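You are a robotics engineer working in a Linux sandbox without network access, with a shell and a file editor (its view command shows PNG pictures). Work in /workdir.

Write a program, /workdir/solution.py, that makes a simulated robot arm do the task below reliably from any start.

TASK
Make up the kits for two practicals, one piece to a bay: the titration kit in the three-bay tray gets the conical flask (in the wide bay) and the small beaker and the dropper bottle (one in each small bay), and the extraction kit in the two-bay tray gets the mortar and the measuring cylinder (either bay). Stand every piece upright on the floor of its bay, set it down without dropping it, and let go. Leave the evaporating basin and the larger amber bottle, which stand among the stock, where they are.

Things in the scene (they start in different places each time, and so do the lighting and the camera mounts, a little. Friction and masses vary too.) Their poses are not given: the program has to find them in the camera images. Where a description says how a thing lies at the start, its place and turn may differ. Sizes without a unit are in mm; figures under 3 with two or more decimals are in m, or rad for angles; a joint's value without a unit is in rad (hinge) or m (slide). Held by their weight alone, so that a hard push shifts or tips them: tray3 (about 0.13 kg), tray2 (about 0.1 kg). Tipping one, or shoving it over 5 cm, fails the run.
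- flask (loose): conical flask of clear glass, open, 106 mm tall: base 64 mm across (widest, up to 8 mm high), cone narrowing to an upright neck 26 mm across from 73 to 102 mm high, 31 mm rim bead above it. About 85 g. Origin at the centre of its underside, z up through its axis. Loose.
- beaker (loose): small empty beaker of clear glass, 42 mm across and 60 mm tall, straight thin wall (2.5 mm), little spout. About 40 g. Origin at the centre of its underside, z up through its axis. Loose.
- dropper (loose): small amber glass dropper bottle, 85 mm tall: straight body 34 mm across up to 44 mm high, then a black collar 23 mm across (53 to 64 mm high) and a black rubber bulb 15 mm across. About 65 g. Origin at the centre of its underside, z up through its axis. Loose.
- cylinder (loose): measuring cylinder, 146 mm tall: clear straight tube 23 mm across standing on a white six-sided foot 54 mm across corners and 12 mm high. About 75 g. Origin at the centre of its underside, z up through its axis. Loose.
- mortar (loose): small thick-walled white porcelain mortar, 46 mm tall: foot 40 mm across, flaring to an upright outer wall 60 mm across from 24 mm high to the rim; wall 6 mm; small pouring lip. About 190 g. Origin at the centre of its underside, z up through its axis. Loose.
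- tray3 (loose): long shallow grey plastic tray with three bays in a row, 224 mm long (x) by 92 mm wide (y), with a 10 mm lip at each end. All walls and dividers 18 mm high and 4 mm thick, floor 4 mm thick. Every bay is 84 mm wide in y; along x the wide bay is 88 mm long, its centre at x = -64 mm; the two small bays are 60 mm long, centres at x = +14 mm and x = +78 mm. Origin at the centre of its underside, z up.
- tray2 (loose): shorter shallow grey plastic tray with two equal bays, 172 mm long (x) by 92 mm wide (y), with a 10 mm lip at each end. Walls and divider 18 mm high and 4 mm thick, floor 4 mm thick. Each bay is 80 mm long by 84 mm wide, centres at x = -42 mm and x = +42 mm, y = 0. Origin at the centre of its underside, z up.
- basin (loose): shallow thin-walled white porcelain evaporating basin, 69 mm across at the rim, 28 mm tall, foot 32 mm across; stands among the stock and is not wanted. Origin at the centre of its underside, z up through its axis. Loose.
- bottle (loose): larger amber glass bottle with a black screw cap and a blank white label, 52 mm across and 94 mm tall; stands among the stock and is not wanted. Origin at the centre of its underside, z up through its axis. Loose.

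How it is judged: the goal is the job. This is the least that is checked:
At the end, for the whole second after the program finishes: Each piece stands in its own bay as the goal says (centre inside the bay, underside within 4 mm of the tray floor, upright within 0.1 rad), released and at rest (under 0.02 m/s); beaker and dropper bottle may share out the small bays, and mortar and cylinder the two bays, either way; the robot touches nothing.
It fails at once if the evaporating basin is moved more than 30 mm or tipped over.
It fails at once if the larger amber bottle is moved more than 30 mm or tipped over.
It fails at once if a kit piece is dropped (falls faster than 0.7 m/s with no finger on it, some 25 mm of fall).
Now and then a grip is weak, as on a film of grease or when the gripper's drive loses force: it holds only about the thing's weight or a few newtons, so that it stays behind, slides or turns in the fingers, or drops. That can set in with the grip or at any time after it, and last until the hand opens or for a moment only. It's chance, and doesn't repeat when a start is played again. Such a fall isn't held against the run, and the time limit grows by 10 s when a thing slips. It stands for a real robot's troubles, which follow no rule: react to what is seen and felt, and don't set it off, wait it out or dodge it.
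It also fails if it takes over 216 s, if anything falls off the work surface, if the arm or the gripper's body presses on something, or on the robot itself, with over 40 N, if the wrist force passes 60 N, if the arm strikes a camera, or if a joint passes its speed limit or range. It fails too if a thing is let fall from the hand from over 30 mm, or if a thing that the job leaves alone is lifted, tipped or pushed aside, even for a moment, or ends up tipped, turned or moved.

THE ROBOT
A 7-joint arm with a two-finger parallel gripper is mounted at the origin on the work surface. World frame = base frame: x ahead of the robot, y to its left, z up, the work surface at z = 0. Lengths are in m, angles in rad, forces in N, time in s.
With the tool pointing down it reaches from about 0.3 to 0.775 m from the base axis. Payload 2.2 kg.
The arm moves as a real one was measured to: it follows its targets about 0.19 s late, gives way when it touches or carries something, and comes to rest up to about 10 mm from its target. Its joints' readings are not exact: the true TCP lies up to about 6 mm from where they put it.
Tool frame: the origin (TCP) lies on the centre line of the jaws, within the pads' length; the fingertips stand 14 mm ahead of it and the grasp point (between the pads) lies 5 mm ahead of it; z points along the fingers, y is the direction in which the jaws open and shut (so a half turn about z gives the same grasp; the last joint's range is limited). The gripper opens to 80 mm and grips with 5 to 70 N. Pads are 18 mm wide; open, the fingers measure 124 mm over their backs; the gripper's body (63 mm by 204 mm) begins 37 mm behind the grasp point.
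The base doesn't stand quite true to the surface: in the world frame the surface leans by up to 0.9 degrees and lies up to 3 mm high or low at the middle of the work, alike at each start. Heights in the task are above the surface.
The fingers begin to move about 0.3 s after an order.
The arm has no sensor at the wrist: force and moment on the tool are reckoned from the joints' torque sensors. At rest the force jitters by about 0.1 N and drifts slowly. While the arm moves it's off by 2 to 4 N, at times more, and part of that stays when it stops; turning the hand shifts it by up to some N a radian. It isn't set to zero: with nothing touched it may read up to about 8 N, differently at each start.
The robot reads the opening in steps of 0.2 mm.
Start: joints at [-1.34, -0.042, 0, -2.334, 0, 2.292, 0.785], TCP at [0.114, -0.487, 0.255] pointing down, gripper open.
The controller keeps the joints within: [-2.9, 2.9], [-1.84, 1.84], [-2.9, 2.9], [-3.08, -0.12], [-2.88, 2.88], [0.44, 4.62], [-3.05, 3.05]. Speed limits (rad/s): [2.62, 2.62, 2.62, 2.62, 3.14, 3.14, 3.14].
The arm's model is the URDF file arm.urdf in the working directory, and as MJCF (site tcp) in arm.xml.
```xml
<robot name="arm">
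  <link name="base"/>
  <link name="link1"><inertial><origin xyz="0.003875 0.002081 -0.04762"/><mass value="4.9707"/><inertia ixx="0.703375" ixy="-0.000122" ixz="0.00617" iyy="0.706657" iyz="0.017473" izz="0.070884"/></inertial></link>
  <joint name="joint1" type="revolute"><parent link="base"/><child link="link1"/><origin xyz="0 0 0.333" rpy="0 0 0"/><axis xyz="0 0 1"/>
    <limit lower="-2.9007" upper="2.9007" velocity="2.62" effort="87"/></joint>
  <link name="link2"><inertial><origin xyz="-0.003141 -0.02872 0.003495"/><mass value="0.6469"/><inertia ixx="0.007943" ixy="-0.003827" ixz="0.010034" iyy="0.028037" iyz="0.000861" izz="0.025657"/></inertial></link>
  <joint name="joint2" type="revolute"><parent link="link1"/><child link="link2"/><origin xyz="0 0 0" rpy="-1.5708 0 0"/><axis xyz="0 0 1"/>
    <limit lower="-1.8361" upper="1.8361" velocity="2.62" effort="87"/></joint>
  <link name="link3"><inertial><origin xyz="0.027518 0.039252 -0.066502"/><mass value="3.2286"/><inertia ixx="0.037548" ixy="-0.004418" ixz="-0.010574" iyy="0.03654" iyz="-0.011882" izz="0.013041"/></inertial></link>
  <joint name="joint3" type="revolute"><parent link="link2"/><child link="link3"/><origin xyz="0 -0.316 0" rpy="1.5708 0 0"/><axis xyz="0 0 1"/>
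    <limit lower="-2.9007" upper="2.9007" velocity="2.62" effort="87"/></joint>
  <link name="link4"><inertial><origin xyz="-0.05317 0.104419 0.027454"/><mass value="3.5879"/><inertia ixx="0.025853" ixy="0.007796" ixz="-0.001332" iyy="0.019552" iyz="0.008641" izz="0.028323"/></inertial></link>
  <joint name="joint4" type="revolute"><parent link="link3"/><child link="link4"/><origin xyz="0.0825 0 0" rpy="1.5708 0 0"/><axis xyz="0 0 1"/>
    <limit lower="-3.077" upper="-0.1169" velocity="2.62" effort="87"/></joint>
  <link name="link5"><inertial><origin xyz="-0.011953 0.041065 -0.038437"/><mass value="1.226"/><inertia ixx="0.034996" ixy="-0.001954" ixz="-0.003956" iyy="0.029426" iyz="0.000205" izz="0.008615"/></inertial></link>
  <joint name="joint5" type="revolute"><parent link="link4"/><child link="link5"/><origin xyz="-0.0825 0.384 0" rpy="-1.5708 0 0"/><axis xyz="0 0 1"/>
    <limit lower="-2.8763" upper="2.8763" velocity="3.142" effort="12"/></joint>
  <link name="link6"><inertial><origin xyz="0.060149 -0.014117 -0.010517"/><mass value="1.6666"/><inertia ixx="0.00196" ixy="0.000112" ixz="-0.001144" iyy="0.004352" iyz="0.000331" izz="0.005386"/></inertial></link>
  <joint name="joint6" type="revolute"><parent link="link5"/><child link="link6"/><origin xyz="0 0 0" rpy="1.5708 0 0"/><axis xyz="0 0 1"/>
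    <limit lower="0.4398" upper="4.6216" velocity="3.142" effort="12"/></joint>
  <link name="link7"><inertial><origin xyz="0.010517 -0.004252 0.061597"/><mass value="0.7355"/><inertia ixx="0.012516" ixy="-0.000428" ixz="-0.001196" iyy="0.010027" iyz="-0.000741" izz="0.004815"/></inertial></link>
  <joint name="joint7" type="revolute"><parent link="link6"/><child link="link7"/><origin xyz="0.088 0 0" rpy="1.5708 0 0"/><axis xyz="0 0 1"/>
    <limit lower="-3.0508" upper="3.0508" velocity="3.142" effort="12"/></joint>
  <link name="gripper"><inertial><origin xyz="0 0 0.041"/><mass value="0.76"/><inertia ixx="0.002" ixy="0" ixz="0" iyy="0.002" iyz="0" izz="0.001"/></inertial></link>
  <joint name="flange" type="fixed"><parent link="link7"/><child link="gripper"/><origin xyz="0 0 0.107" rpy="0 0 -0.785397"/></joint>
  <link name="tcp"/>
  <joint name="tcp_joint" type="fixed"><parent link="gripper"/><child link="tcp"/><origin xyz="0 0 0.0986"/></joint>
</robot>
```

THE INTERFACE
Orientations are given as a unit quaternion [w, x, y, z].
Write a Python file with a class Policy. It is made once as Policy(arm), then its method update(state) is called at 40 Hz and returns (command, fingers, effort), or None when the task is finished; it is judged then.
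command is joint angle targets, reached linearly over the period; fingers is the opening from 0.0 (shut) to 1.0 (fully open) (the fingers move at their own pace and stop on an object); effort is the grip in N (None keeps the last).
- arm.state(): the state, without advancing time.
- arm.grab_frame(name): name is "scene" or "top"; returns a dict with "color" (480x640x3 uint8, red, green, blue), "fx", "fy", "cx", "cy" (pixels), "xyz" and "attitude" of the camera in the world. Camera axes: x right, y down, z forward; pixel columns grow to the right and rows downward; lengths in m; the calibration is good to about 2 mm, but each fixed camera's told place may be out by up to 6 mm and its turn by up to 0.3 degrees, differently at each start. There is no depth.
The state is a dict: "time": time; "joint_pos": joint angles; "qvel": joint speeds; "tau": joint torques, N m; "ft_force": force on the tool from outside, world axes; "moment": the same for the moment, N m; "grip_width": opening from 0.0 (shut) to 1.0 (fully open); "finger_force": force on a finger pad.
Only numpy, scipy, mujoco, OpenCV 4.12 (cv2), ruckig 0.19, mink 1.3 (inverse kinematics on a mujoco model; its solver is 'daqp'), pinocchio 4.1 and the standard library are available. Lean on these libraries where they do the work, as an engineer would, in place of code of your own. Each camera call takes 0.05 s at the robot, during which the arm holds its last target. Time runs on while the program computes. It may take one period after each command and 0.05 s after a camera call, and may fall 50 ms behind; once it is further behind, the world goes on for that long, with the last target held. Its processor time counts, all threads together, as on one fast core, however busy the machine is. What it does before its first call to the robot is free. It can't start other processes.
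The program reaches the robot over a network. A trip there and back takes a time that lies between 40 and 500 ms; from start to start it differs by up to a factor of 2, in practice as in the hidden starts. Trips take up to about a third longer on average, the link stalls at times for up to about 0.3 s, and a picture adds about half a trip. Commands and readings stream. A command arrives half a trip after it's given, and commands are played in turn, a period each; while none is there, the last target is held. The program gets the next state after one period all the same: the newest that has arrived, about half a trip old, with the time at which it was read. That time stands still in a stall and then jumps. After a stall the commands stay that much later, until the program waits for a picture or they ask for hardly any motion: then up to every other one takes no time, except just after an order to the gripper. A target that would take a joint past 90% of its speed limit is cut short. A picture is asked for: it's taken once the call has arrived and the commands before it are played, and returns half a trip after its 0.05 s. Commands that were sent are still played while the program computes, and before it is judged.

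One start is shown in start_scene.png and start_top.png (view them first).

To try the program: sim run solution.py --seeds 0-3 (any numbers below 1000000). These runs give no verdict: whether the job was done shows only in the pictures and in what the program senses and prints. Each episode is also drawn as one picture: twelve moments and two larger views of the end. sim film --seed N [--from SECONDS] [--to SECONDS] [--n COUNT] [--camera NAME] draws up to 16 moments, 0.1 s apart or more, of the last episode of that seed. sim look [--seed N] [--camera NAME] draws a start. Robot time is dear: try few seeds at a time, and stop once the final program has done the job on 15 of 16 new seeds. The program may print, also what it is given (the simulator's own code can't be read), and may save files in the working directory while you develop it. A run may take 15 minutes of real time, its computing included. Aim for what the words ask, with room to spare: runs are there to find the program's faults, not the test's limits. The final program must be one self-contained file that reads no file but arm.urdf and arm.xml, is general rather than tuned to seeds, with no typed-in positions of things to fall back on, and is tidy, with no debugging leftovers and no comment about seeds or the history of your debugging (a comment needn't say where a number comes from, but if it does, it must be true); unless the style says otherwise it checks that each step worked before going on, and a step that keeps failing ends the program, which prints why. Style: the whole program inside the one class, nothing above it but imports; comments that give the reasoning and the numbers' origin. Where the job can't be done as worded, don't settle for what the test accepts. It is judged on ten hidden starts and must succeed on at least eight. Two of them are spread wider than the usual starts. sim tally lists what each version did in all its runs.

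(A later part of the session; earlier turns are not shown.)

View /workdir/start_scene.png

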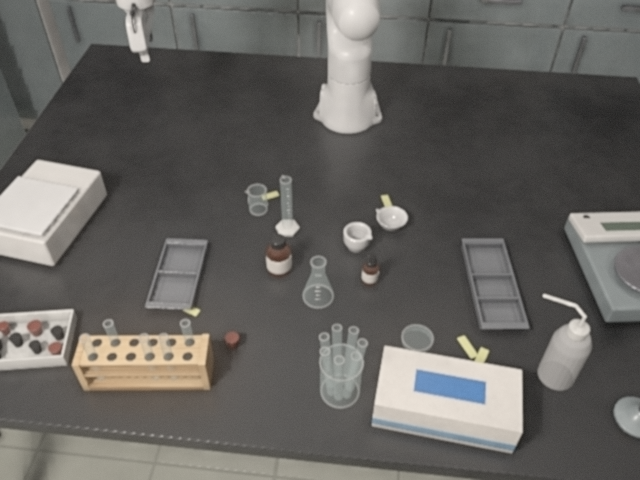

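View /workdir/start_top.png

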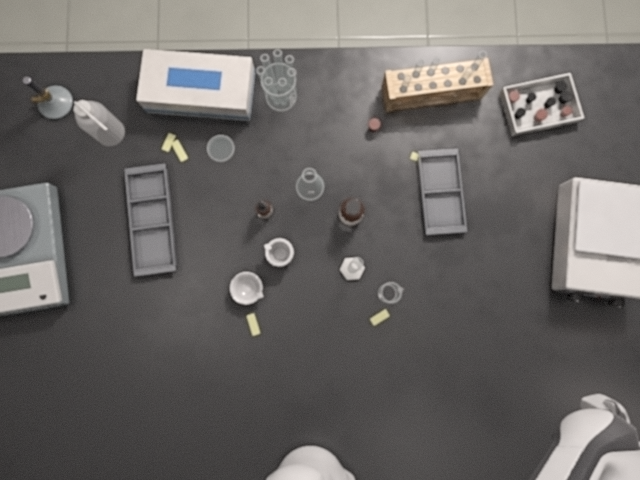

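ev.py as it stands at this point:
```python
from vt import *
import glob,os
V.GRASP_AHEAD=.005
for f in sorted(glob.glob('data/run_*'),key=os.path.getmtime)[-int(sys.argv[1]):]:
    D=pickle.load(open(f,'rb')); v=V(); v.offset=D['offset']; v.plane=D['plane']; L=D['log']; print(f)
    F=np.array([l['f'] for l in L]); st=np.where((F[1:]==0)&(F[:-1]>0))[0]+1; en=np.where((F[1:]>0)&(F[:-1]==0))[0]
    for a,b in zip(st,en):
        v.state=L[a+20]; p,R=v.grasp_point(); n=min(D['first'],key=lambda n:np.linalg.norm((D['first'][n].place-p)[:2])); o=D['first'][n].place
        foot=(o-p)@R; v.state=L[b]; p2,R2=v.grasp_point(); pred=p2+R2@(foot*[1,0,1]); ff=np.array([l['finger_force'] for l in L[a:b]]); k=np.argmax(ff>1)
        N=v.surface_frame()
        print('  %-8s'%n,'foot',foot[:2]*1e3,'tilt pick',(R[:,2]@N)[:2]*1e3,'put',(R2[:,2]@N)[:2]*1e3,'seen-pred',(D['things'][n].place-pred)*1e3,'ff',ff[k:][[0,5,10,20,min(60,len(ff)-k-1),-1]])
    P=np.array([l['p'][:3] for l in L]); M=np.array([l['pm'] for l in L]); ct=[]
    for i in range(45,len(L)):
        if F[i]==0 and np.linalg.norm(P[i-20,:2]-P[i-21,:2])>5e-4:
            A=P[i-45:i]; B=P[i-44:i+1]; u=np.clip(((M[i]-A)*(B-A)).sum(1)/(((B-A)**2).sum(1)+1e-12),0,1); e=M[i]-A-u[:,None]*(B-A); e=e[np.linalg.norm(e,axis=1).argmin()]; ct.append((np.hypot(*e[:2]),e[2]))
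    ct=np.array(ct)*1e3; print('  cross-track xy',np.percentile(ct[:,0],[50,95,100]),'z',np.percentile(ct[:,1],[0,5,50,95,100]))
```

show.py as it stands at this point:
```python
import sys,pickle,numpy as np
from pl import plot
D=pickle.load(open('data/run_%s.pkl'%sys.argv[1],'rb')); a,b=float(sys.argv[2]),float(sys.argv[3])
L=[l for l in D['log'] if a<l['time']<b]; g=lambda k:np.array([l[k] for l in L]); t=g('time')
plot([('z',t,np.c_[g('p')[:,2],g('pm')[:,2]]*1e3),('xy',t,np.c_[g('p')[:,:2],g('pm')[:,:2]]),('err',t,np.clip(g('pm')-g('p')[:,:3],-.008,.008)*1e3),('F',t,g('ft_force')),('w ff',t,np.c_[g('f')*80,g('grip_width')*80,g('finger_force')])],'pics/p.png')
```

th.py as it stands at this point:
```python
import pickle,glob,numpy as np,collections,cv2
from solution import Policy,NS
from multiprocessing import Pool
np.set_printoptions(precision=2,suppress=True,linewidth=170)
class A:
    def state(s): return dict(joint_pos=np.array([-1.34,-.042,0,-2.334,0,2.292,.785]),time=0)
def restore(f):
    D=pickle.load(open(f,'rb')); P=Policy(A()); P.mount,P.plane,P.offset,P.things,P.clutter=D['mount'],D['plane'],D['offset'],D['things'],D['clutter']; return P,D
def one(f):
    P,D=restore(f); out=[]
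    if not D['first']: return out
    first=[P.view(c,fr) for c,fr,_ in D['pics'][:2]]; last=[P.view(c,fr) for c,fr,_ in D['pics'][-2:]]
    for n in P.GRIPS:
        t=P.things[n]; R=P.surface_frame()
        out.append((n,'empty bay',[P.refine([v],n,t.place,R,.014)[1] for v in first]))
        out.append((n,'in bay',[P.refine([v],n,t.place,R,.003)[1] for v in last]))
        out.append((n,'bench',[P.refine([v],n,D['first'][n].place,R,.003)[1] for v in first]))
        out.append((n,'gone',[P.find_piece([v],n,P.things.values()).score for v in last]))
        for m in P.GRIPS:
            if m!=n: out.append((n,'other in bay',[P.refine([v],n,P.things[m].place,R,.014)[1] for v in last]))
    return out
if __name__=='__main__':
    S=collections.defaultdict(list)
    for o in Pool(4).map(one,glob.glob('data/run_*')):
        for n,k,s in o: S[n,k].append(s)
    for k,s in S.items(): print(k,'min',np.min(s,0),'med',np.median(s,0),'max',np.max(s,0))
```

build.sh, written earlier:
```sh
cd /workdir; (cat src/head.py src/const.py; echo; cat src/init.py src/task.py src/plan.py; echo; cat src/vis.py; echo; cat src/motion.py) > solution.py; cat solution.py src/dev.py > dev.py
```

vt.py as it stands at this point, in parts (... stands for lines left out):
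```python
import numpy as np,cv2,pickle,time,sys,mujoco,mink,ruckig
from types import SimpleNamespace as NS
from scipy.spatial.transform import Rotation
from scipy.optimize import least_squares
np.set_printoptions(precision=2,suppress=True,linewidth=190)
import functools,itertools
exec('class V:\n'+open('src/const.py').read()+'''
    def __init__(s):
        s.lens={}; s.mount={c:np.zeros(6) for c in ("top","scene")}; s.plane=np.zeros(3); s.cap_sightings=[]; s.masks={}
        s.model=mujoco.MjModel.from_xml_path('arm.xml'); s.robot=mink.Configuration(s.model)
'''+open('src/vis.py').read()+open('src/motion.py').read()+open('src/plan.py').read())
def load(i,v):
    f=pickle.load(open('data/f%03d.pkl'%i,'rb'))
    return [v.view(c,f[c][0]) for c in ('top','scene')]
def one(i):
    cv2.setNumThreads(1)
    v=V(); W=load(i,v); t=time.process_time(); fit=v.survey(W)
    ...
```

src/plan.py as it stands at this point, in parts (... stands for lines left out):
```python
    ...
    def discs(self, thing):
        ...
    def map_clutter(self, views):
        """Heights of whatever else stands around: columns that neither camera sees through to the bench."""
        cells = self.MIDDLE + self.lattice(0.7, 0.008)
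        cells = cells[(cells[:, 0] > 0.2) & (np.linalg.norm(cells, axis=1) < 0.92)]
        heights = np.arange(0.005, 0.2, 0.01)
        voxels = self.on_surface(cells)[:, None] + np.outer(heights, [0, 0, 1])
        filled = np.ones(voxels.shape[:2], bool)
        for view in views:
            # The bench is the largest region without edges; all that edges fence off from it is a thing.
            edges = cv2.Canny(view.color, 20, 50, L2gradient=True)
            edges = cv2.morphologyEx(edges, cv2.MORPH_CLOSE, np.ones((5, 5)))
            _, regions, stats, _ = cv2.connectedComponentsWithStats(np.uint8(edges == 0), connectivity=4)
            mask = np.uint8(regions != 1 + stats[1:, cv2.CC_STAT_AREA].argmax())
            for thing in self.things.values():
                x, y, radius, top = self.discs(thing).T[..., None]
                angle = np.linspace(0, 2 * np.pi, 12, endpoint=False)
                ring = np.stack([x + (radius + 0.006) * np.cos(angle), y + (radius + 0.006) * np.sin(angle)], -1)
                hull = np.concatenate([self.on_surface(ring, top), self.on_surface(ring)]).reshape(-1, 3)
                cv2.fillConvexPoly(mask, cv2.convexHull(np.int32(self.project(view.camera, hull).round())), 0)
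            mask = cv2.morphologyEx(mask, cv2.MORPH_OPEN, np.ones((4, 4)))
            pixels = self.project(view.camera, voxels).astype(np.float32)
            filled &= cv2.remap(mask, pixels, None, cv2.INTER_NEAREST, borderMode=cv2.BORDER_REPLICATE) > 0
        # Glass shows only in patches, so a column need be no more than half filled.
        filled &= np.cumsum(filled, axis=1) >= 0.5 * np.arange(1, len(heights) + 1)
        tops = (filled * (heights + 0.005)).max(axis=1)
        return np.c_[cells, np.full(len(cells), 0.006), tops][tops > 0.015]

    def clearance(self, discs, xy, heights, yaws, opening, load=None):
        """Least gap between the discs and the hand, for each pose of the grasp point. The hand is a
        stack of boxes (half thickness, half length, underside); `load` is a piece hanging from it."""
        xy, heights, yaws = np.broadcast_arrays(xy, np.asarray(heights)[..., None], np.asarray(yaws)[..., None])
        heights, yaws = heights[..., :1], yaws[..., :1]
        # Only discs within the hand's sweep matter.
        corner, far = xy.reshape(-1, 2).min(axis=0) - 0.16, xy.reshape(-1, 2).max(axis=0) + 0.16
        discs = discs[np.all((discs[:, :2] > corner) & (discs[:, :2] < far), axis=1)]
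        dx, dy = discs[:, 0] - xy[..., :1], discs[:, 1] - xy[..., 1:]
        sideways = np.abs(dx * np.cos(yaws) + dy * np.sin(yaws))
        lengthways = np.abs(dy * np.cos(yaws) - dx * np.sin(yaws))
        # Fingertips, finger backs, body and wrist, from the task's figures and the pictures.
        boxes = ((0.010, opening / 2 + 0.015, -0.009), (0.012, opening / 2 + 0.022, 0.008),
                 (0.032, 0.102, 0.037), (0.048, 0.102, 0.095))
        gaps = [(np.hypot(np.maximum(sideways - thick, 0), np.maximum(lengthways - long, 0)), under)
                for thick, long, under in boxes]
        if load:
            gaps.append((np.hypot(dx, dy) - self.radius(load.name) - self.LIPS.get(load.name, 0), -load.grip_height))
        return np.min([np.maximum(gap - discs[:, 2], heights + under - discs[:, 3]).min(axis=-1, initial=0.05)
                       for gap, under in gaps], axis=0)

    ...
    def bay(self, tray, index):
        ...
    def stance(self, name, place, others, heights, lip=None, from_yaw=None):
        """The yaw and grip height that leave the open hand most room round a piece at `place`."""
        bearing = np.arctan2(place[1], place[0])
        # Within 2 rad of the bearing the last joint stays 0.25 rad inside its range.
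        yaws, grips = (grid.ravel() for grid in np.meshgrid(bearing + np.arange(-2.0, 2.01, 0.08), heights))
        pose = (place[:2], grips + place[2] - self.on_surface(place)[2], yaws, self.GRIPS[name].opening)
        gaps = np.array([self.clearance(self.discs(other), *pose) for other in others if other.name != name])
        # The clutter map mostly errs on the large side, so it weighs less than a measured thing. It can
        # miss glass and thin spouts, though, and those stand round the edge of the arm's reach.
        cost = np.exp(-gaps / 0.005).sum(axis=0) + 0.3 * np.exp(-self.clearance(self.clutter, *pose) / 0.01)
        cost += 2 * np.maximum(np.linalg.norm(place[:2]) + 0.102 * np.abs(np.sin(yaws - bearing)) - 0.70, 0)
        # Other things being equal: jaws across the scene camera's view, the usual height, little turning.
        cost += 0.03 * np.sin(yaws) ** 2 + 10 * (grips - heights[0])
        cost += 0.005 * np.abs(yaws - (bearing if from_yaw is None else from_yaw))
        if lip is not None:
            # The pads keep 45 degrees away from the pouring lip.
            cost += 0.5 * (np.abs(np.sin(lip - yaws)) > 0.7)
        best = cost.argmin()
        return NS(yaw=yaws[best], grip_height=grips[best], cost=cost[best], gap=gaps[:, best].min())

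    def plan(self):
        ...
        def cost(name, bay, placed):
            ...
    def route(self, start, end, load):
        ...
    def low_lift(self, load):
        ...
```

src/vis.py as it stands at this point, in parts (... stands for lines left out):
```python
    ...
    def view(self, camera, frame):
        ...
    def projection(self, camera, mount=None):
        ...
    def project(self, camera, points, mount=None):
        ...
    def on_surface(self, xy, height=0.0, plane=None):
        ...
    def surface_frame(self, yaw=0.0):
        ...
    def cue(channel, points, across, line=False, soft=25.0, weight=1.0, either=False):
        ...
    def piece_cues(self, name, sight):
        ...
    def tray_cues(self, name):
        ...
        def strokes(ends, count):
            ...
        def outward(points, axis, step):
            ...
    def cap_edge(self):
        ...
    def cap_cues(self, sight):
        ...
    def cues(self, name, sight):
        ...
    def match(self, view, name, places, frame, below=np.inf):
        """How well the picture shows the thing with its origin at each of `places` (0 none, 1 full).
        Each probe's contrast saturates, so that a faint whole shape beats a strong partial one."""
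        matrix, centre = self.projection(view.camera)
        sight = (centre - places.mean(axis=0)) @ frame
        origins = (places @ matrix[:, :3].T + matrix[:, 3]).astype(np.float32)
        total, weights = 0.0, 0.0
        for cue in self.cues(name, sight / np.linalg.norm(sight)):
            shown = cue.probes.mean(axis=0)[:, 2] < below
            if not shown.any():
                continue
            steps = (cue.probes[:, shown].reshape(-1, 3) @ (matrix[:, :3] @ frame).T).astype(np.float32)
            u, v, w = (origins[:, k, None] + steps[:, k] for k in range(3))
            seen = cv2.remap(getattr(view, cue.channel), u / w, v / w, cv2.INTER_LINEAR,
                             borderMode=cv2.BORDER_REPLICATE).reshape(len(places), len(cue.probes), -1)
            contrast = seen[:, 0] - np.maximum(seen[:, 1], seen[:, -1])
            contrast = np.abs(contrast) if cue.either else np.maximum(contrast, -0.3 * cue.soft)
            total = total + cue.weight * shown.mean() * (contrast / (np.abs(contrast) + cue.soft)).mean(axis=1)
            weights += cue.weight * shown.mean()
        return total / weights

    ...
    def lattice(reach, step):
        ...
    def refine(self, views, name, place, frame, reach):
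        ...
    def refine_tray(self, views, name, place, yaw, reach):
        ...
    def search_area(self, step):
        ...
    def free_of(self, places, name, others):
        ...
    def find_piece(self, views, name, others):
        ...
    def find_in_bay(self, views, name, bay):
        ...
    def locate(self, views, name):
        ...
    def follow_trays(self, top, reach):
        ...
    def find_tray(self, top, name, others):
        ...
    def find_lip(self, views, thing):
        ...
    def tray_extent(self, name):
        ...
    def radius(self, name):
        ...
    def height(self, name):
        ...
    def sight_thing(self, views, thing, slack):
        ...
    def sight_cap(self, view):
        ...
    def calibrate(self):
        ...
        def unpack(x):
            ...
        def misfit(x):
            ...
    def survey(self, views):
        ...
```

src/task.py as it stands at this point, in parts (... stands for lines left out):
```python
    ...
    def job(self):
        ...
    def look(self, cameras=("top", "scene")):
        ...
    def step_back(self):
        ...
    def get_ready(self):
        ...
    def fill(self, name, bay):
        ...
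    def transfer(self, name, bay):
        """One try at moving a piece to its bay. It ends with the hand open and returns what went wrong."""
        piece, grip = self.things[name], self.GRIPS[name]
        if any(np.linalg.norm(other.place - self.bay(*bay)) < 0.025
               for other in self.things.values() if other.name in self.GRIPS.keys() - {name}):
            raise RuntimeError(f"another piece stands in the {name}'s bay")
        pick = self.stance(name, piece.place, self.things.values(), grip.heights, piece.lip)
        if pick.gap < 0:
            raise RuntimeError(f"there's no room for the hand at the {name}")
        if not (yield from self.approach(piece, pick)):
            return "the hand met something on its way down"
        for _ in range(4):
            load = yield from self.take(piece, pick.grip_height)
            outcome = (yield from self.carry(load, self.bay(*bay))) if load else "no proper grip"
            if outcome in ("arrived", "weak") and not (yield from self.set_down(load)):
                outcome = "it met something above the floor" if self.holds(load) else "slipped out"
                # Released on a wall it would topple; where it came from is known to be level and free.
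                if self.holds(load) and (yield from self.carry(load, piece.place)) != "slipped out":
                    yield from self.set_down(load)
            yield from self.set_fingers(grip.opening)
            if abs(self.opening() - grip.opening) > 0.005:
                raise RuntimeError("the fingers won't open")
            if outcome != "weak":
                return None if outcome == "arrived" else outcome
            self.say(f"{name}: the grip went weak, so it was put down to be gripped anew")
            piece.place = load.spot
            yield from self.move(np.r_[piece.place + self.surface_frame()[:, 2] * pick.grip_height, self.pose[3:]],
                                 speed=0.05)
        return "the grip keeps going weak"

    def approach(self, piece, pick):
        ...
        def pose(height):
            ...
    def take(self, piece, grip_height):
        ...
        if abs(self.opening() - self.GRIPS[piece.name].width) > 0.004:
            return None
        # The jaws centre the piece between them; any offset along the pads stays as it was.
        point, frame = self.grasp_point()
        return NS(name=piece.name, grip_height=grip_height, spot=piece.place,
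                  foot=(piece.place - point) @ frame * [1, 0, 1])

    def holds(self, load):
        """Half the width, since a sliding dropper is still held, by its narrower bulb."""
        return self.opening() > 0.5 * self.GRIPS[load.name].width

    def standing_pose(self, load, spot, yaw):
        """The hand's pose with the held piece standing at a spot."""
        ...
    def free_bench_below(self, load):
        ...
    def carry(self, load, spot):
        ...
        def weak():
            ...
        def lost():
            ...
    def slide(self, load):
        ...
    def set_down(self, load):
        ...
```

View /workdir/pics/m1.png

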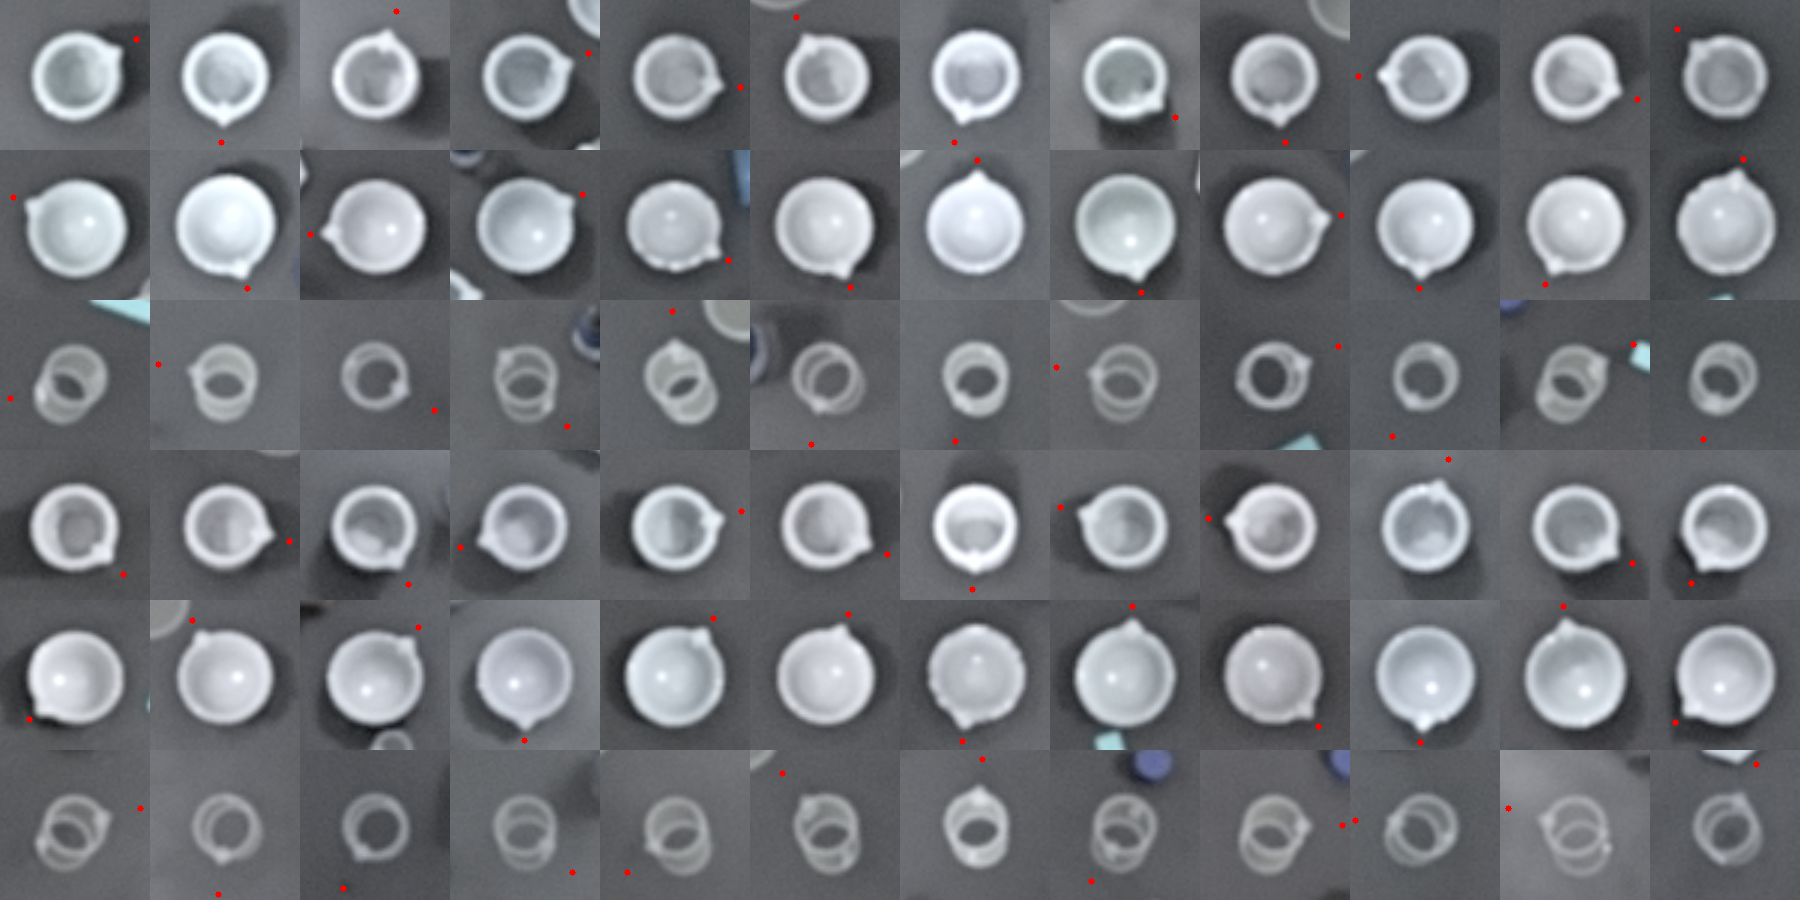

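```bash
cd /workdir; sim run dev.py --seeds 11,12,13,21 >o1; cat o1;  python ev.py 4 | grep "run\|cross"
```

```text
seed 11: ran (110.38 s, 3.92 s of it while the program computed)
  peaks (forces smoothed over 0.04 s; joint_speed as a share of its limit): {'wrist_N': 5.29, 'joint_speed': 0.28}
  printed:
      12.7 s  trip 0.26 caps 6 plane [ 1.3 -6.2 -2.8] off [ 1.   3.5  0.9 -3.8 -0.2 -0.   0. ] plan 0.2s [('cyl', 0), ('fla', 0), ('dro', 1), ('bea', 2), ('mor', 1)]
      23.6 s     . cylinder lift 49 (0.0s) yaw 0.02>-1.21 w 22.4 end [0.3 0.3 2.8] ff 20.0
      24.6 s  cylinder: the grip went weak, so it was put down to be gripped anew
      37.2 s     . cylinder lift 49 (0.1s) yaw 0.02>-1.21 w 22.4 end [-0.6  1.2 -0.2] ff 20.0
      39.1 s  cylinder: stands in bay 1 of tray2, 5 mm from its middle
      53.2 s     . flask lift 50 (0.0s) yaw 0.11>0.07 w 25.4 end [ 0.4 -0.5 -1.4] ff 20.0
      55.2 s  flask: stands in bay 1 of tray3, 4 mm from its middle
      68.4 s     . dropper lift 53 (0.0s) yaw 0.06>-0.11 w 21.9 end [-0.  -0.2 -0.7] ff 20.0
      70.5 s  dropper: stands in bay 2 of tray3, 3 mm from its middle
      84.7 s     . beaker lift 48 (0.0s) yaw -0.11>-0.10 w 40.8 end [ 0.  -0.5 -1.3] ff 14.9
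      86.9 s  beaker: stands in bay 3 of tray3, 4 mm from its middle
     101.9 s     . mortar lift 42 (0.1s) yaw 0.04>-0.41 w 59.5 end [-0.7  1.1 -0. ] ff 30.0
     104.0 s  mortar: stands in bay 2 of tray2, 2 mm from its middle
     106.5 s  both kits are made up
    key 3367486
seed 12: ran (140.29 s, 4.78 s of it while the program computed)
  peaks (forces smoothed over 0.04 s; joint_speed as a share of its limit): {'wrist_N': 7.07, 'joint_speed': 0.47}
  printed:
      13.6 s  trip 0.31 caps 6 plane [ 0.5  3.4 -5.5] off [-0.7  3.3 -0.6 -4.4  0.1  0.   0. ] plan 0.3s [('cyl', 1), ('fla', 0), ('dro', 2), ('bea', 1), ('mor', 0)]
      23.7 s  cylinder: seems to have slid 5 mm in the fingers
      27.9 s     . cylinder lift 47 (0.1s) yaw 0.12>-0.95 w 22.4 end [ 1.1 -1.3  3.3] ff 20.0
      29.0 s  cylinder: the grip went weak, so it was put down to be gripped anew
      34.7 s     . cylinder lift 47 (0.1s) yaw -0.07>-0.95 w 22.4 end [ 0.5 -1.3 -5.2] ff 6.9
      35.7 s  cylinder: the grip went weak, so it was put down to be gripped anew
      47.9 s     . cylinder lift 47 (0.0s) yaw -0.07>-0.95 w 22.4 end [-0.5  0.4  0.6] ff 20.0
      49.9 s  cylinder: stands in bay 2 of tray2, 2 mm from its middle
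      69.3 s     . flask lift 49 (0.1s) yaw -0.01>1.01 w 25.4 end [-0.1 -0.6 -0.2] ff 20.0
      71.3 s  flask: stands in bay 1 of tray3, 1 mm from its middle
      90.0 s     . dropper lift 53 (0.1s) yaw -0.07>0.47 w 22.0 end [ 1.3 -2.2 -0.8] ff 20.0
      92.1 s  dropper: stands in bay 3 of tray3, 3 mm from its middle
     109.9 s     . beaker lift 48 (0.1s) yaw -0.59>0.13 w 42.0 end [-0.3  0.5 -0.6] ff 15.0
     112.2 s  beaker: stands in bay 2 of tray3, 1 mm from its middle
     130.8 s     . mortar lift 75 (0.1s) yaw 1.55>-0.38 w 59.8 end [ 0.5 -0.1  0.7] ff 30.0
     132.9 s  mortar: stands in bay 1 of tray2, 3 mm from its middle
     135.7 s  both kits are made up
    key 3482769
seed 13: ran (119.02 s, 4.58 s of it while the program computed)
  peaks (forces smoothed over 0.04 s; joint_speed as a share of its limit): {'wrist_N': 4.75, 'joint_speed': 0.4}
  printed:
      13.8 s  trip 0.33 caps 6 plane [ 1.7 -5.1 -3.3] off [-0.   3.3  0.5 -3.2 -0.2 -0.2  0. ] plan 0.2s [('cyl', 0), ('fla', 0), ('dro', 1), ('bea', 2), ('mor', 1)]
      31.6 s     . cylinder lift 51 (0.0s) yaw -0.08>0.73 w 22.4 end [-0.6  1.4 -0.9] ff 19.9
      33.6 s  cylinder: stands in bay 1 of tray2, 3 mm from its middle
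      48.5 s     . flask lift 50 (0.0s) yaw -0.06>-0.01 w 25.4 end [ 1.3  0.4 -1.1] ff 20.0
      50.6 s  flask: stands in bay 1 of tray3, 4 mm from its middle
      67.5 s     . dropper lift 53 (0.1s) yaw 0.17>-0.11 w 21.9 end [1.3 0.7 0.9] ff 20.0
      69.7 s  dropper: stands in bay 2 of tray3, 2 mm from its middle
      85.5 s     . beaker lift 48 (0.0s) yaw -0.33>-0.23 w 40.8 end [0.9 0.9 1.3] ff 15.0
      87.8 s  beaker: stands in bay 3 of tray3, 3 mm from its middle
     108.1 s     . mortar lift 126 (0.2s) yaw -1.10>0.05 w 59.8 end [ 2.1 -1.6 -2. ] ff 30.0
     110.2 s  mortar: stands in bay 2 of tray2, 6 mm from its middle
     114.9 s  both kits are made up
    key 3648462
seed 21: ran (110.37 s, 3.82 s of it while the program computed)
  peaks (forces smoothed over 0.04 s; joint_speed as a share of its limit): {'wrist_N': 4.78, 'joint_speed': 0.41}
  printed:
      12.3 s  trip 0.22 caps 6 plane [ 0.6  6.5 -5.1] off [-0.1  2.3  0.2 -2.6 -0.1 -0.   0. ] plan 0.2s [('fla', 0), ('dro', 2), ('bea', 1), ('mor', 0), ('cyl', 1)]
      28.5 s     . flask lift 47 (0.0s) yaw 0.08>0.87 w 25.4 end [-0.4 -0.5 -0.1] ff 20.0
      30.5 s  flask: stands in bay 1 of tray3, 2 mm from its middle
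      45.5 s     . dropper lift 54 (0.1s) yaw 0.75>0.49 w 22.0 end [-1.1 -0.3 -3.2] ff 13.0
      47.7 s  dropper: stands in bay 3 of tray3, 3 mm from its middle
      66.7 s     . beaker lift 76 (0.1s) yaw 0.78>0.15 w 42.0 end [ 1.   0.1 -0.9] ff 15.0
      68.8 s  beaker: stands in bay 2 of tray3, 1 mm from its middle
      85.0 s     . mortar lift 41 (0.1s) yaw -0.01>-1.60 w 58.1 end [-0.8  0.5  0.8] ff 29.9
      87.1 s  mortar: stands in bay 1 of tray2, 3 mm from its middle
     101.9 s     . cylinder lift 50 (0.1s) yaw -0.11>-1.01 w 22.4 end [-0.5  0.4  1.2] ff 20.0
     103.7 s  cylinder: stands in bay 2 of tray2, 3 mm from its middle
     106.5 s  both kits are made up
    key 3616386
seed 11 drawn, picture: /workdir/pics/film_42_11.png
seed 12 drawn, picture: /workdir/pics/film_42_12.png
seed 13 drawn, picture: /workdir/pics/film_42_13.png
seed 21 drawn, picture: /workdir/pics/film_42_21.png
4 run
data/run_3616386.pkl
  cross-track xy [0.73 2.32 4.68] z [-3.57 -3.35 -1.85  0.21  0.58]
data/run_3367486.pkl
  cross-track xy [0.32 1.64 2.34] z [-2.9  -2.69 -1.62 -0.23 -0.03]
data/run_3648462.pkl
  cross-track xy [1.16 2.51 3.71] z [-5.21 -4.46 -1.2   0.03  0.38]
data/run_3482769.pkl
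  cross-track xy [0.63 2.34 3.31] z [-3.97 -3.8  -1.71 -0.27  0.06]
```

View /workdir/pics/film_42_12.png

```bash
cd /workdir; python show.py 3482769 18 50; sim film --seed 12 --from 84 --to 92 --n 6 --camera scene; sim film --seed 13 --from 94 --to 104 --n 6 --camera scene
```

View /workdir/pics/p.png

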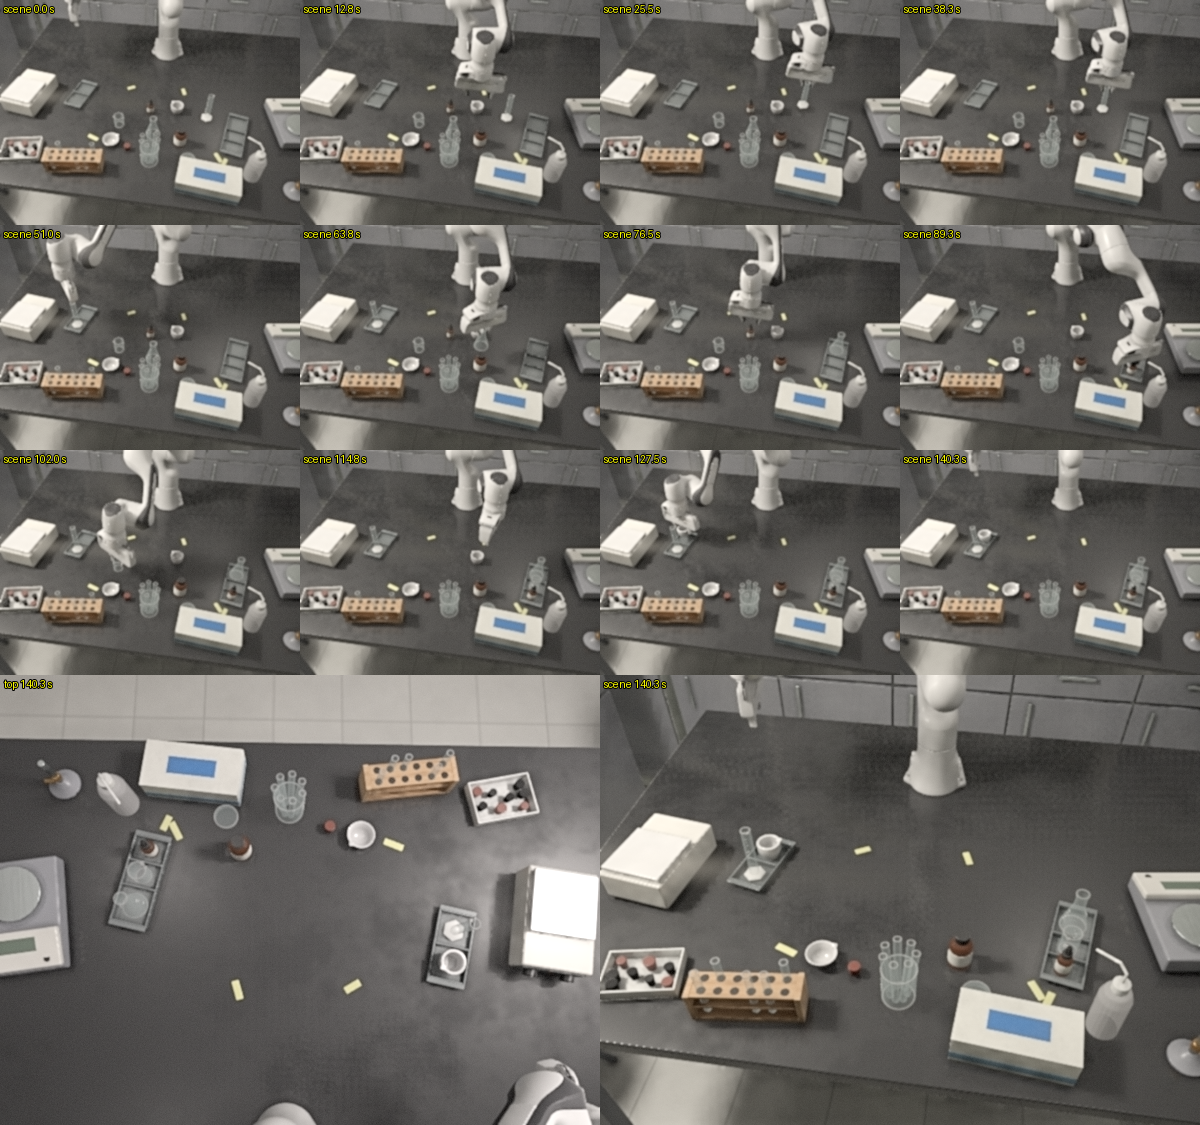

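```text
picture: /workdir/pics/part_0_12.png
picture: /workdir/pics/part_1_13.png
```

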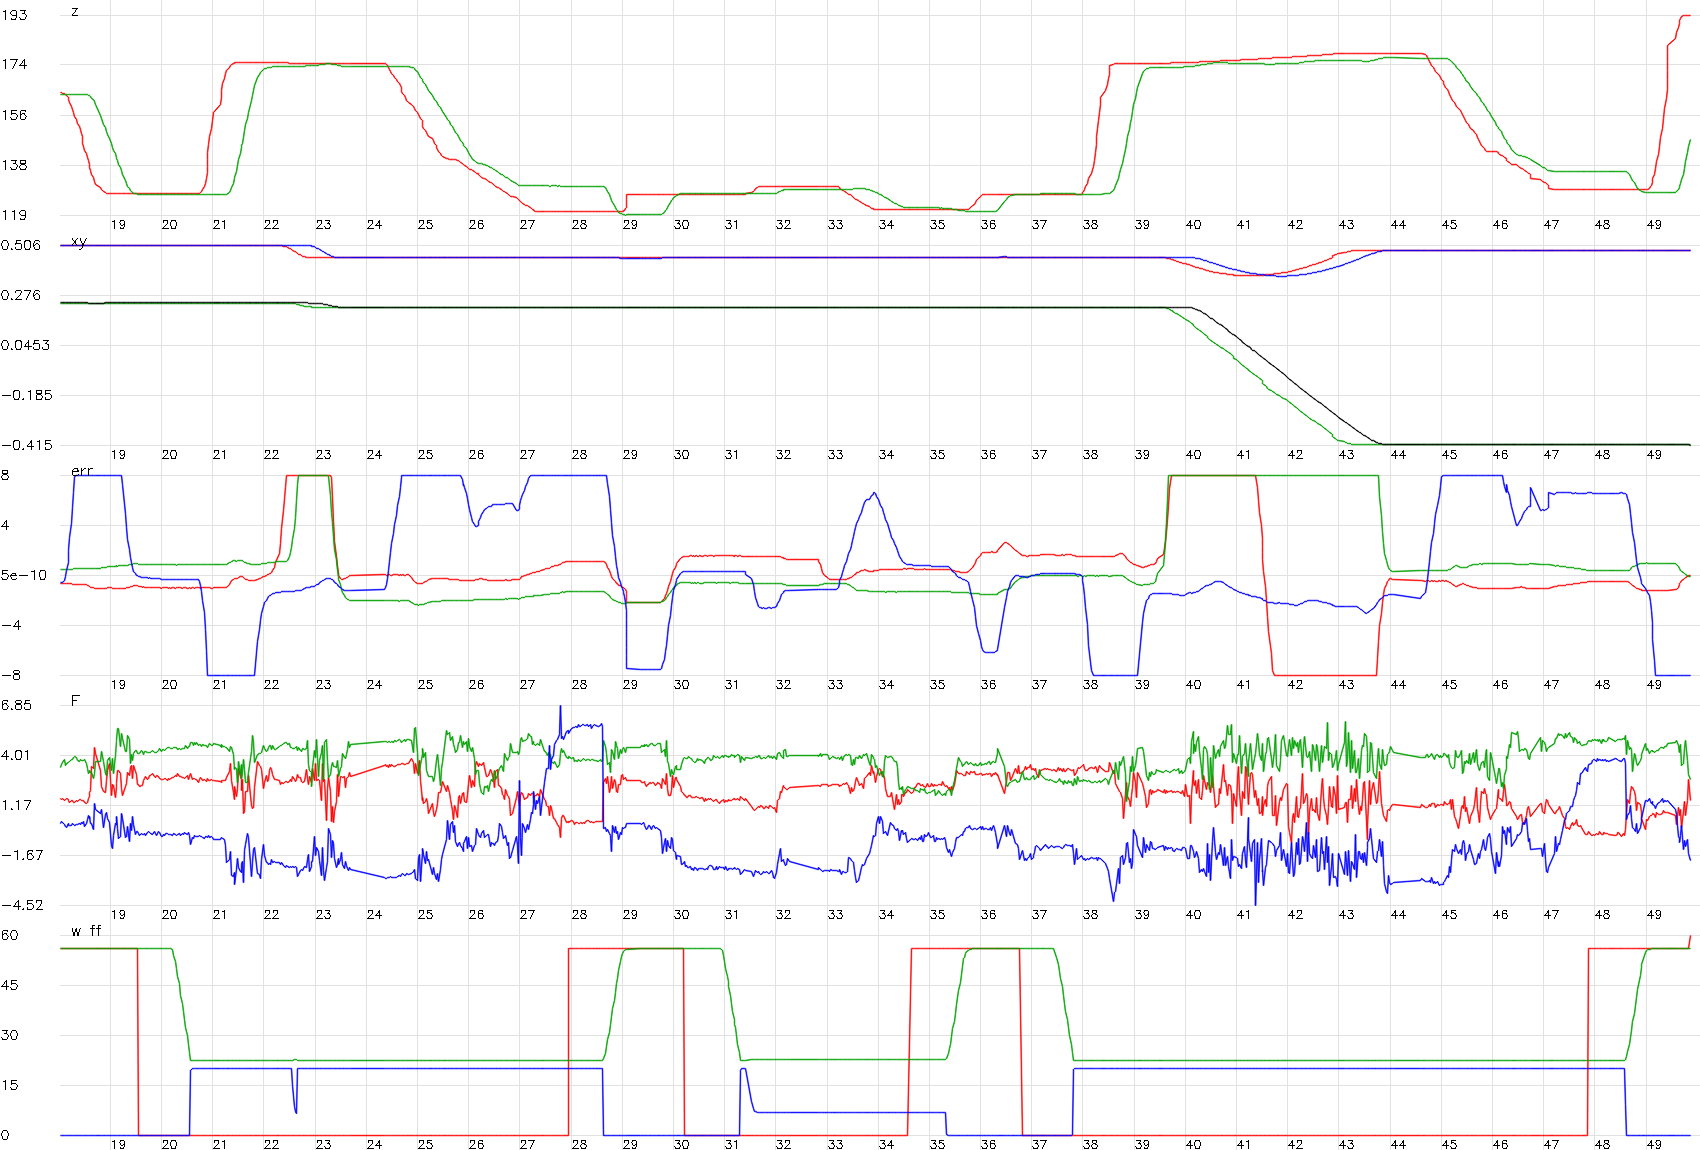

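View /workdir/pics/part_0_12.png

View /workdir/pics/part_1_13.png

```bash
cd /workdir; cat > s11.py <<'E'
from th import *
P=Policy(A()); f=pickle.load(open('data/f011.pkl','rb')); W=[P.view(c,f[c][0]) for c in ('top','scene')]; P.survey(W)
for n,t in P.things.items(): print(n,t.place,round(t.score,2),[(((r:=P.refine([w],n,t.place,P.surface_frame(t.yaw),.006))[0]-t.place)[:2]*1e3,round(float(r[1]),2)) for w in W])
E
python s11.py
```

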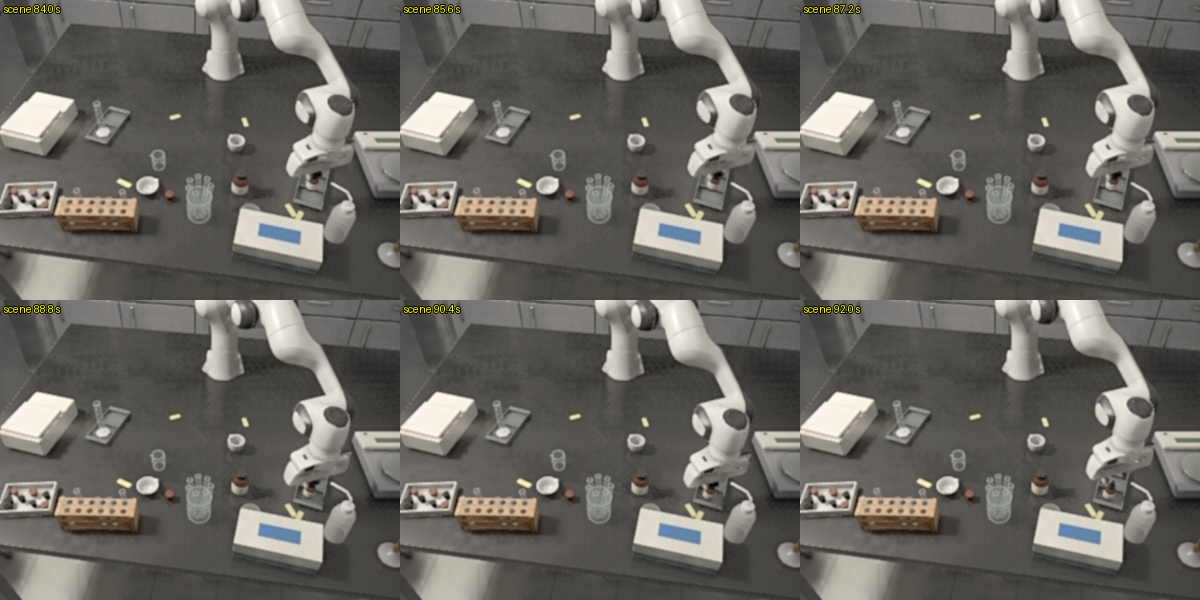

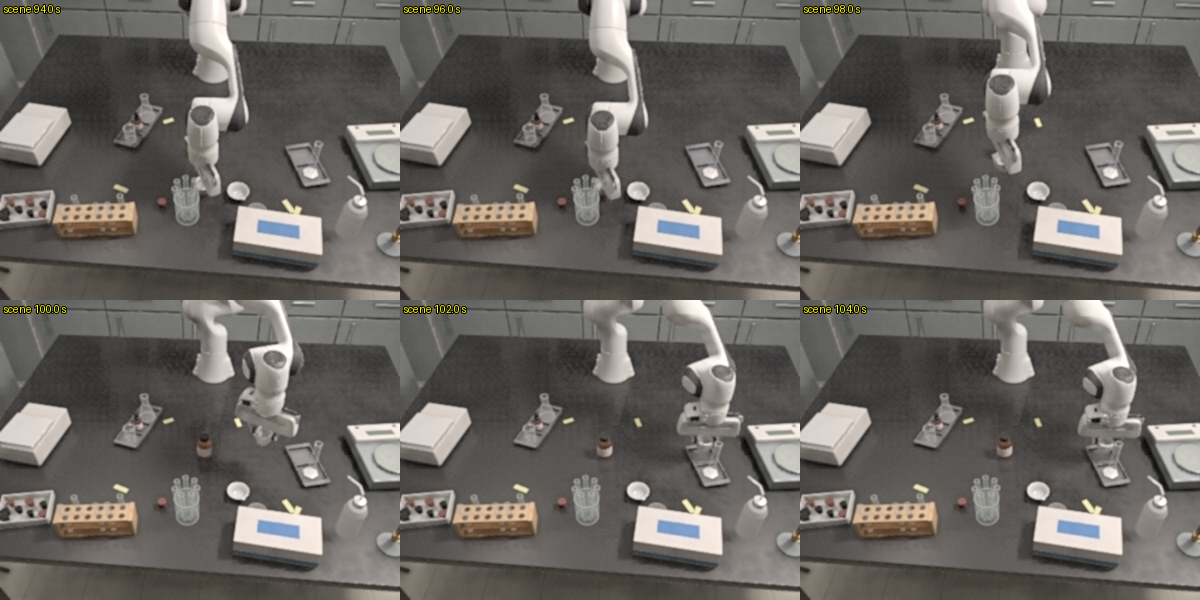

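```text
tray3 [0.46 0.23 0.  ] 0.51 [(array([0., 0.]), 0.51), (array([6. , 0.6]), 0.43)]
tray2 [ 0.42 -0.42  0.  ] 0.49 [(array([0., 0.]), 0.49), (array([0.3, 3. ]), 0.41)]
mortar [ 0.59 -0.03 -0.  ] 0.63 [(array([-0.6, -0. ]), 0.7), (array([ 0.9, -0.3]), 0.48)]
cylinder [ 0.65 -0.15 -0.  ] 0.46 [(array([0.3, 0.3]), 0.66), (array([-7.8, -5.1]), 0.09)]
basin [0.4  0.12 0.  ] 0.58 [(array([0. , 0.3]), 0.6), (array([-0.3, -0. ]), 0.54)]
bottle [ 0.4  -0.06  0.  ] 0.47 [(array([0.6, 0. ]), 0.43), (array([-1.5, -0. ]), 0.5)]
dropper [0.49 0.11 0.  ] 0.48 [(array([1.2, 0. ]), 0.41), (array([-0.9, -0.3]), 0.53)]
flask [0.47 0.01 0.  ] 0.56 [(array([-0.3,  0.3]), 0.44), (array([0.6, 0. ]), 0.63)]
beaker [ 0.52 -0.15  0.  ] 0.23 [(array([0., 0.]), 0.43), (array([-7.8,  4.5]), 0.06)]
```

```bash
cd /workdir; python - <<'E'
s=open('src/plan.py').read()
s=s.replace("(0.048, 0.102, 0.095))","(0.048, 0.048, 0.095))")
s=s.replace('''        return np.c_[cells, np.full(len(cells), 0.006), tops][tops > 0.015]''','''        # Tall things, such as test tubes in a jar, may lean out beyond their footprint.
        return np.c_[cells, 0.005 + 0.06 * tops, tops][tops > 0.015]''')
a=s.index("        # The clutter map mostly"); b=s.index("        cost += 2 * np.max")
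s=s[:a]+'''        cost = np.exp(-gaps / 0.005).sum(axis=0) + 5 * (gaps.min(axis=0) < 0.004)
        # The clutter map mostly errs on the large side, so it never outweighs touching a measured thing.
        # It can miss glass and thin spouts, though, and those stand round the edge of the arm's reach.
        cost += 0.6 * np.exp(-np.maximum(self.clearance(self.clutter, *pose), -0.012) / 0.008)
'''+s[b:]
s=s.replace('''            # The pads keep 45 degrees away from the pouring lip.
            cost += 0.5 * (np.abs(np.sin(lip - yaws)) > 0.7)''','''            # Half a pad and half a lip span some 35 degrees of the rim; 40 keeps them apart.
            cost += 1.0 * (np.abs(np.sin(lip - yaws)) > np.cos(np.radians(40)))''')
open('src/plan.py','w').write(s)
s=open('src/vis.py').read()
s=s.replace("        return total / weights","        # Against glare glass turns darker than the bench, which must not count against it.\n        return np.maximum(total / weights, 0)")
open('src/vis.py','w').write(s)
s=open('src/task.py').read()
s=s.replace('''            yield from self.set_fingers(grip.opening)
''','''            yield from self.let_go(grip.opening)
''').replace('''            if abs(self.opening() - grip.opening) > 0.005:
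                raise RuntimeError("the fingers won't open")
''','')
s=s.replace('''    def holds(self''','''    def let_go(self, opening):
        """Opens the hand. In the 0.3 s before the fingers move, it stops pressing down, or else it would
        sink by as much as it had been aiming too low."""
        self.fingers = opening / self.STROKE
        pressed = max(self.grasp_point()[0][2] - self.pose[2] - 0.001, 0)
        yield from self.move(self.pose + [0, 0, pressed, 0, 0], speed=0.05)
        yield from self.set_fingers(opening)
        if abs(self.opening() - opening) > 0.005:
            raise RuntimeError("the fingers won't open")

    def holds(self''')
open('src/task.py','w').write(s)
E
sh build.sh; OMP_NUM_THREADS=1 python pt.py | cut -c 1-200; cat dev.py - > inject.py <<'E'

Dev = Policy
class Policy(Dev):
    todo={'flask','beaker','dropper','cylinder','mortar'}; n=0; cur=None
    def route(s,a,b,l):
        p=Dev.route(s,a,b,l); s.cur=(l.name,a[:2].copy()); return p
    def update(s,st):
        r=Dev.update(s,st)
        if r and s.fingers==0 and s.cur and s.cur[0] in s.todo and st['finger_force']>5 and np.linalg.norm(s.pose[:2]-s.cur[1])>.04:
            s.todo.discard(s.cur[0]); s.n=22; s.say('INJECT '+s.cur[0])
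        if r and s.fingers>0: s.cur=None
        if s.n: s.n-=1; return r[0],(s.GRIPS[s.cur[0]].width+.008)/.08,r[2]
        return r
E
sim run inject.py --seeds 14,15 | grep -v " \. "
```

```text
 0 1.57 |fla 33/ 39 50/ 50|dro 50/ 25 34/ 50|bea 31/ 41 20/ 50|mor 50/ 27 12/ 26|cyl 50/ 50 50/ 11
 1 1.50 |cyl 42/ 50 50/ 48|fla 34/ 50 50/ 50|dro 50/ 50 40/ 41|bea 46/ 43 20/ 50|mor 50/ 26 12/ 38
 2 1.21 |cyl 49/ 44 50/ 49|fla 50/ 50 50/ 32|dro 24/ 50 22/ 37|bea 50/ 41 16/ 30|mor 50/ 14 12/ 28
 3 1.58 |cyl 46/ 50 50/ 50|fla 50/ 50 50/ 50|dro  8/  5 30/ 50|bea 22/ 32 20/ 50|mor 27/ 27 12/ 50
 4 1.39 |cyl 50/ 50 50/ 50|fla 50/ 49 50/ 50|dro 50/ 38 30/ 45|bea 50/ 23 20/ 41|mor 50/ 50 12/ 50
 5 1.61 |fla 25/ 50 50/ 41|dro 50/ 50 40/ 32|bea 15/ 50 20/ 30|mor 50/  3 20/ 32|cyl 50/ 50 50/ 38
 6 1.55 |cyl 50/ 50 50/ 25|fla 50/ 50 50/ 50|dro 36/ 50 30/ 50|mor 27/ 14 20/ 28|bea 44/ 45 20/ 50
 7 1.63 |cyl 50/ 50 50/ 50|fla 50/ 37 50/ 50|dro 50/ 50 40/ 39|bea 50/ 43 18/ 28|mor 50/ 21 12/ 50
 8 1.58 |cyl 50/ 50 50/ 39|fla 39/ 50 50/ 50|dro 27/ 24 30/ 50|mor 50/ 50 12/ 31|bea 50/ 50 20/ 50
 9 1.43 |cyl 50/ 50 50/ 50|fla 40/ 50 50/ 50|dro 28/ 50 34/ 50|bea 50/ 50 20/ 50|mor 50/ 19 12/ 50
10 1.38 |cyl 50/ 50 50/ 50|fla 32/ 50 50/ 50|dro 50/ 50 40/ 42|bea 19/ 28 20/ 38|mor 44/ 37 12/ 50
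11 1.25 |cyl 50/ 41 50/ 37|fla 33/ 50 50/ 50|dro 36/ 50 29/ 50|bea 35/ 50 20/ 50|mor 50/ 50 12/ 29
12 1.38 |cyl 50/ 50 50/ 27|fla 31/ 50 50/ 38|dro 48/ 50 40/ 12|bea 50/ 41 17/ 30|mor 50/ 23 12/ 32
13 1.41 |cyl 50/ 50 50/ 30|fla 31/ 42 50/ 50|dro 36/ 34 29/ 50|mor 27/-17 12/ 28|bea 35/ 48 20/ 50
14 1.52 |cyl 50/ 50 50/ 50|fla 31/ 50 50/ 50|dro 25/ 34 30/ 50|bea 30/ 50 20/ 50|mor 23/ 32 12/ 50
15 1.49 |cyl 42/ 50 50/ 50|fla 36/ 50 50/ 50|dro 30/ 50 30/ 50|bea 15/ 28 21/ 50|mor 44/ 28 12/ 50
16 1.52 |cyl 50/ 50 50/ 50|fla 40/ 50 50/ 50|dro 40/ 34 29/ 50|bea 50/ 41 20/ 50|mor 49/ 23 12/ 50
17 1.44 |cyl 50/ 50 50/ 50|fla 31/ 50 50/ 50|dro 50/ 50 40/ 50|bea 50/ 23 20/ 50|mor 23/ 21 12/ 50
18 1.13 |cyl 50/ 35 50/ 50|fla 50/ 50 50/ 50|dro 50/ 50 40/ 43|mor 50/ 18 12/ 50|bea 50/ 50 20/ 50
19 1.31 |cyl 50/ 50 50/ 39|fla 31/ 50 50/ 50|dro 30/ 50 40/ 50|bea 25/ 29 20/ 50|mor 48/ 50 12/ 34
20 1.45 |cyl 50/ 50 50/ 50|fla 28/ 50 50/ 39|dro 50/ 50 26/ 29|bea 38/ 15 11/ 17|mor 44/ 34 12/ 50
21 1.31 |fla 33/ 50 50/ 41|dro 21/  1 40/ 29|bea 27/ 50 16/ 35|mor 37/ 50 12/ 23|cyl 47/ 50 50/ 27
22 1.51 |cyl 50/ 50 50/ 50|fla 50/ 50 50/ 50|dro 49/ 50 30/ 45|mor 50/ 50 12/ 50|bea 17/ 17 20/ 50
23 1.51 |fla 50/ 50 50/ 37|dro 17/ 25 40/ 48|bea 23/ 50 18/ 31|mor 50/ 15 12/ 36|cyl 50/ 50 50/ 27
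[ 5.6   5.63  6.85  7.31  7.89  8.    8.01  8.1   9.02  9.22  9.96 10.   10.   10.   10.   10.   10.   10.32 10.81 10.93 10.93 10.93 10.93 10.93 10.93 10.93 10.93 10.93
 10.93 10.93]
seed 14: ran (33.69 s, 4.73 s of it while the program computed)
  peaks (forces smoothed over 0.04 s; joint_speed as a share of its limit): {'wrist_N': 2.37, 'joint_speed': 0.38}
  printed:
      15.5 s  trip 0.33 caps 6 plane [ 0.  -0.1 -6.2] off [ 1.1  2.8  1.5 -3.5 -0.4  0.1  0. ] plan 0.2s [('cyl', 0), ('fla', 0), ('dro', 1), ('bea', 2), ('mor', 1)]
      23.6 s  INJECT cylinder
      26.3 s  cylinder: slipped out; taking a fresh look
      30.7 s  stopping: the cylinder isn't to be seen standing upright anywhere
    key 3609493
seed 15: ran (33.13 s, 3.59 s of it while the program computed)
  peaks (forces smoothed over 0.04 s; joint_speed as a share of its limit): {'wrist_N': 2.07, 'joint_speed': 0.34}
  printed:
      14.5 s  trip 0.34 caps 6 plane [-0.5  5.  -5.6] off [-0.1  2.9  0.9 -3.5 -0.3  0.2  0. ] plan 0.2s [('cyl', 0), ('fla', 0), ('dro', 1), ('bea', 2), ('mor', 1)]
      22.8 s  INJECT cylinder
      25.9 s  cylinder: slipped out; taking a fresh look
      30.2 s  stopping: the cylinder isn't to be seen standing upright anywhere
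    key 3372088
seed 14 drawn, picture: /workdir/pics/film_44_14.png
seed 15 drawn, picture: /workdir/pics/film_44_15.png
2 run
```

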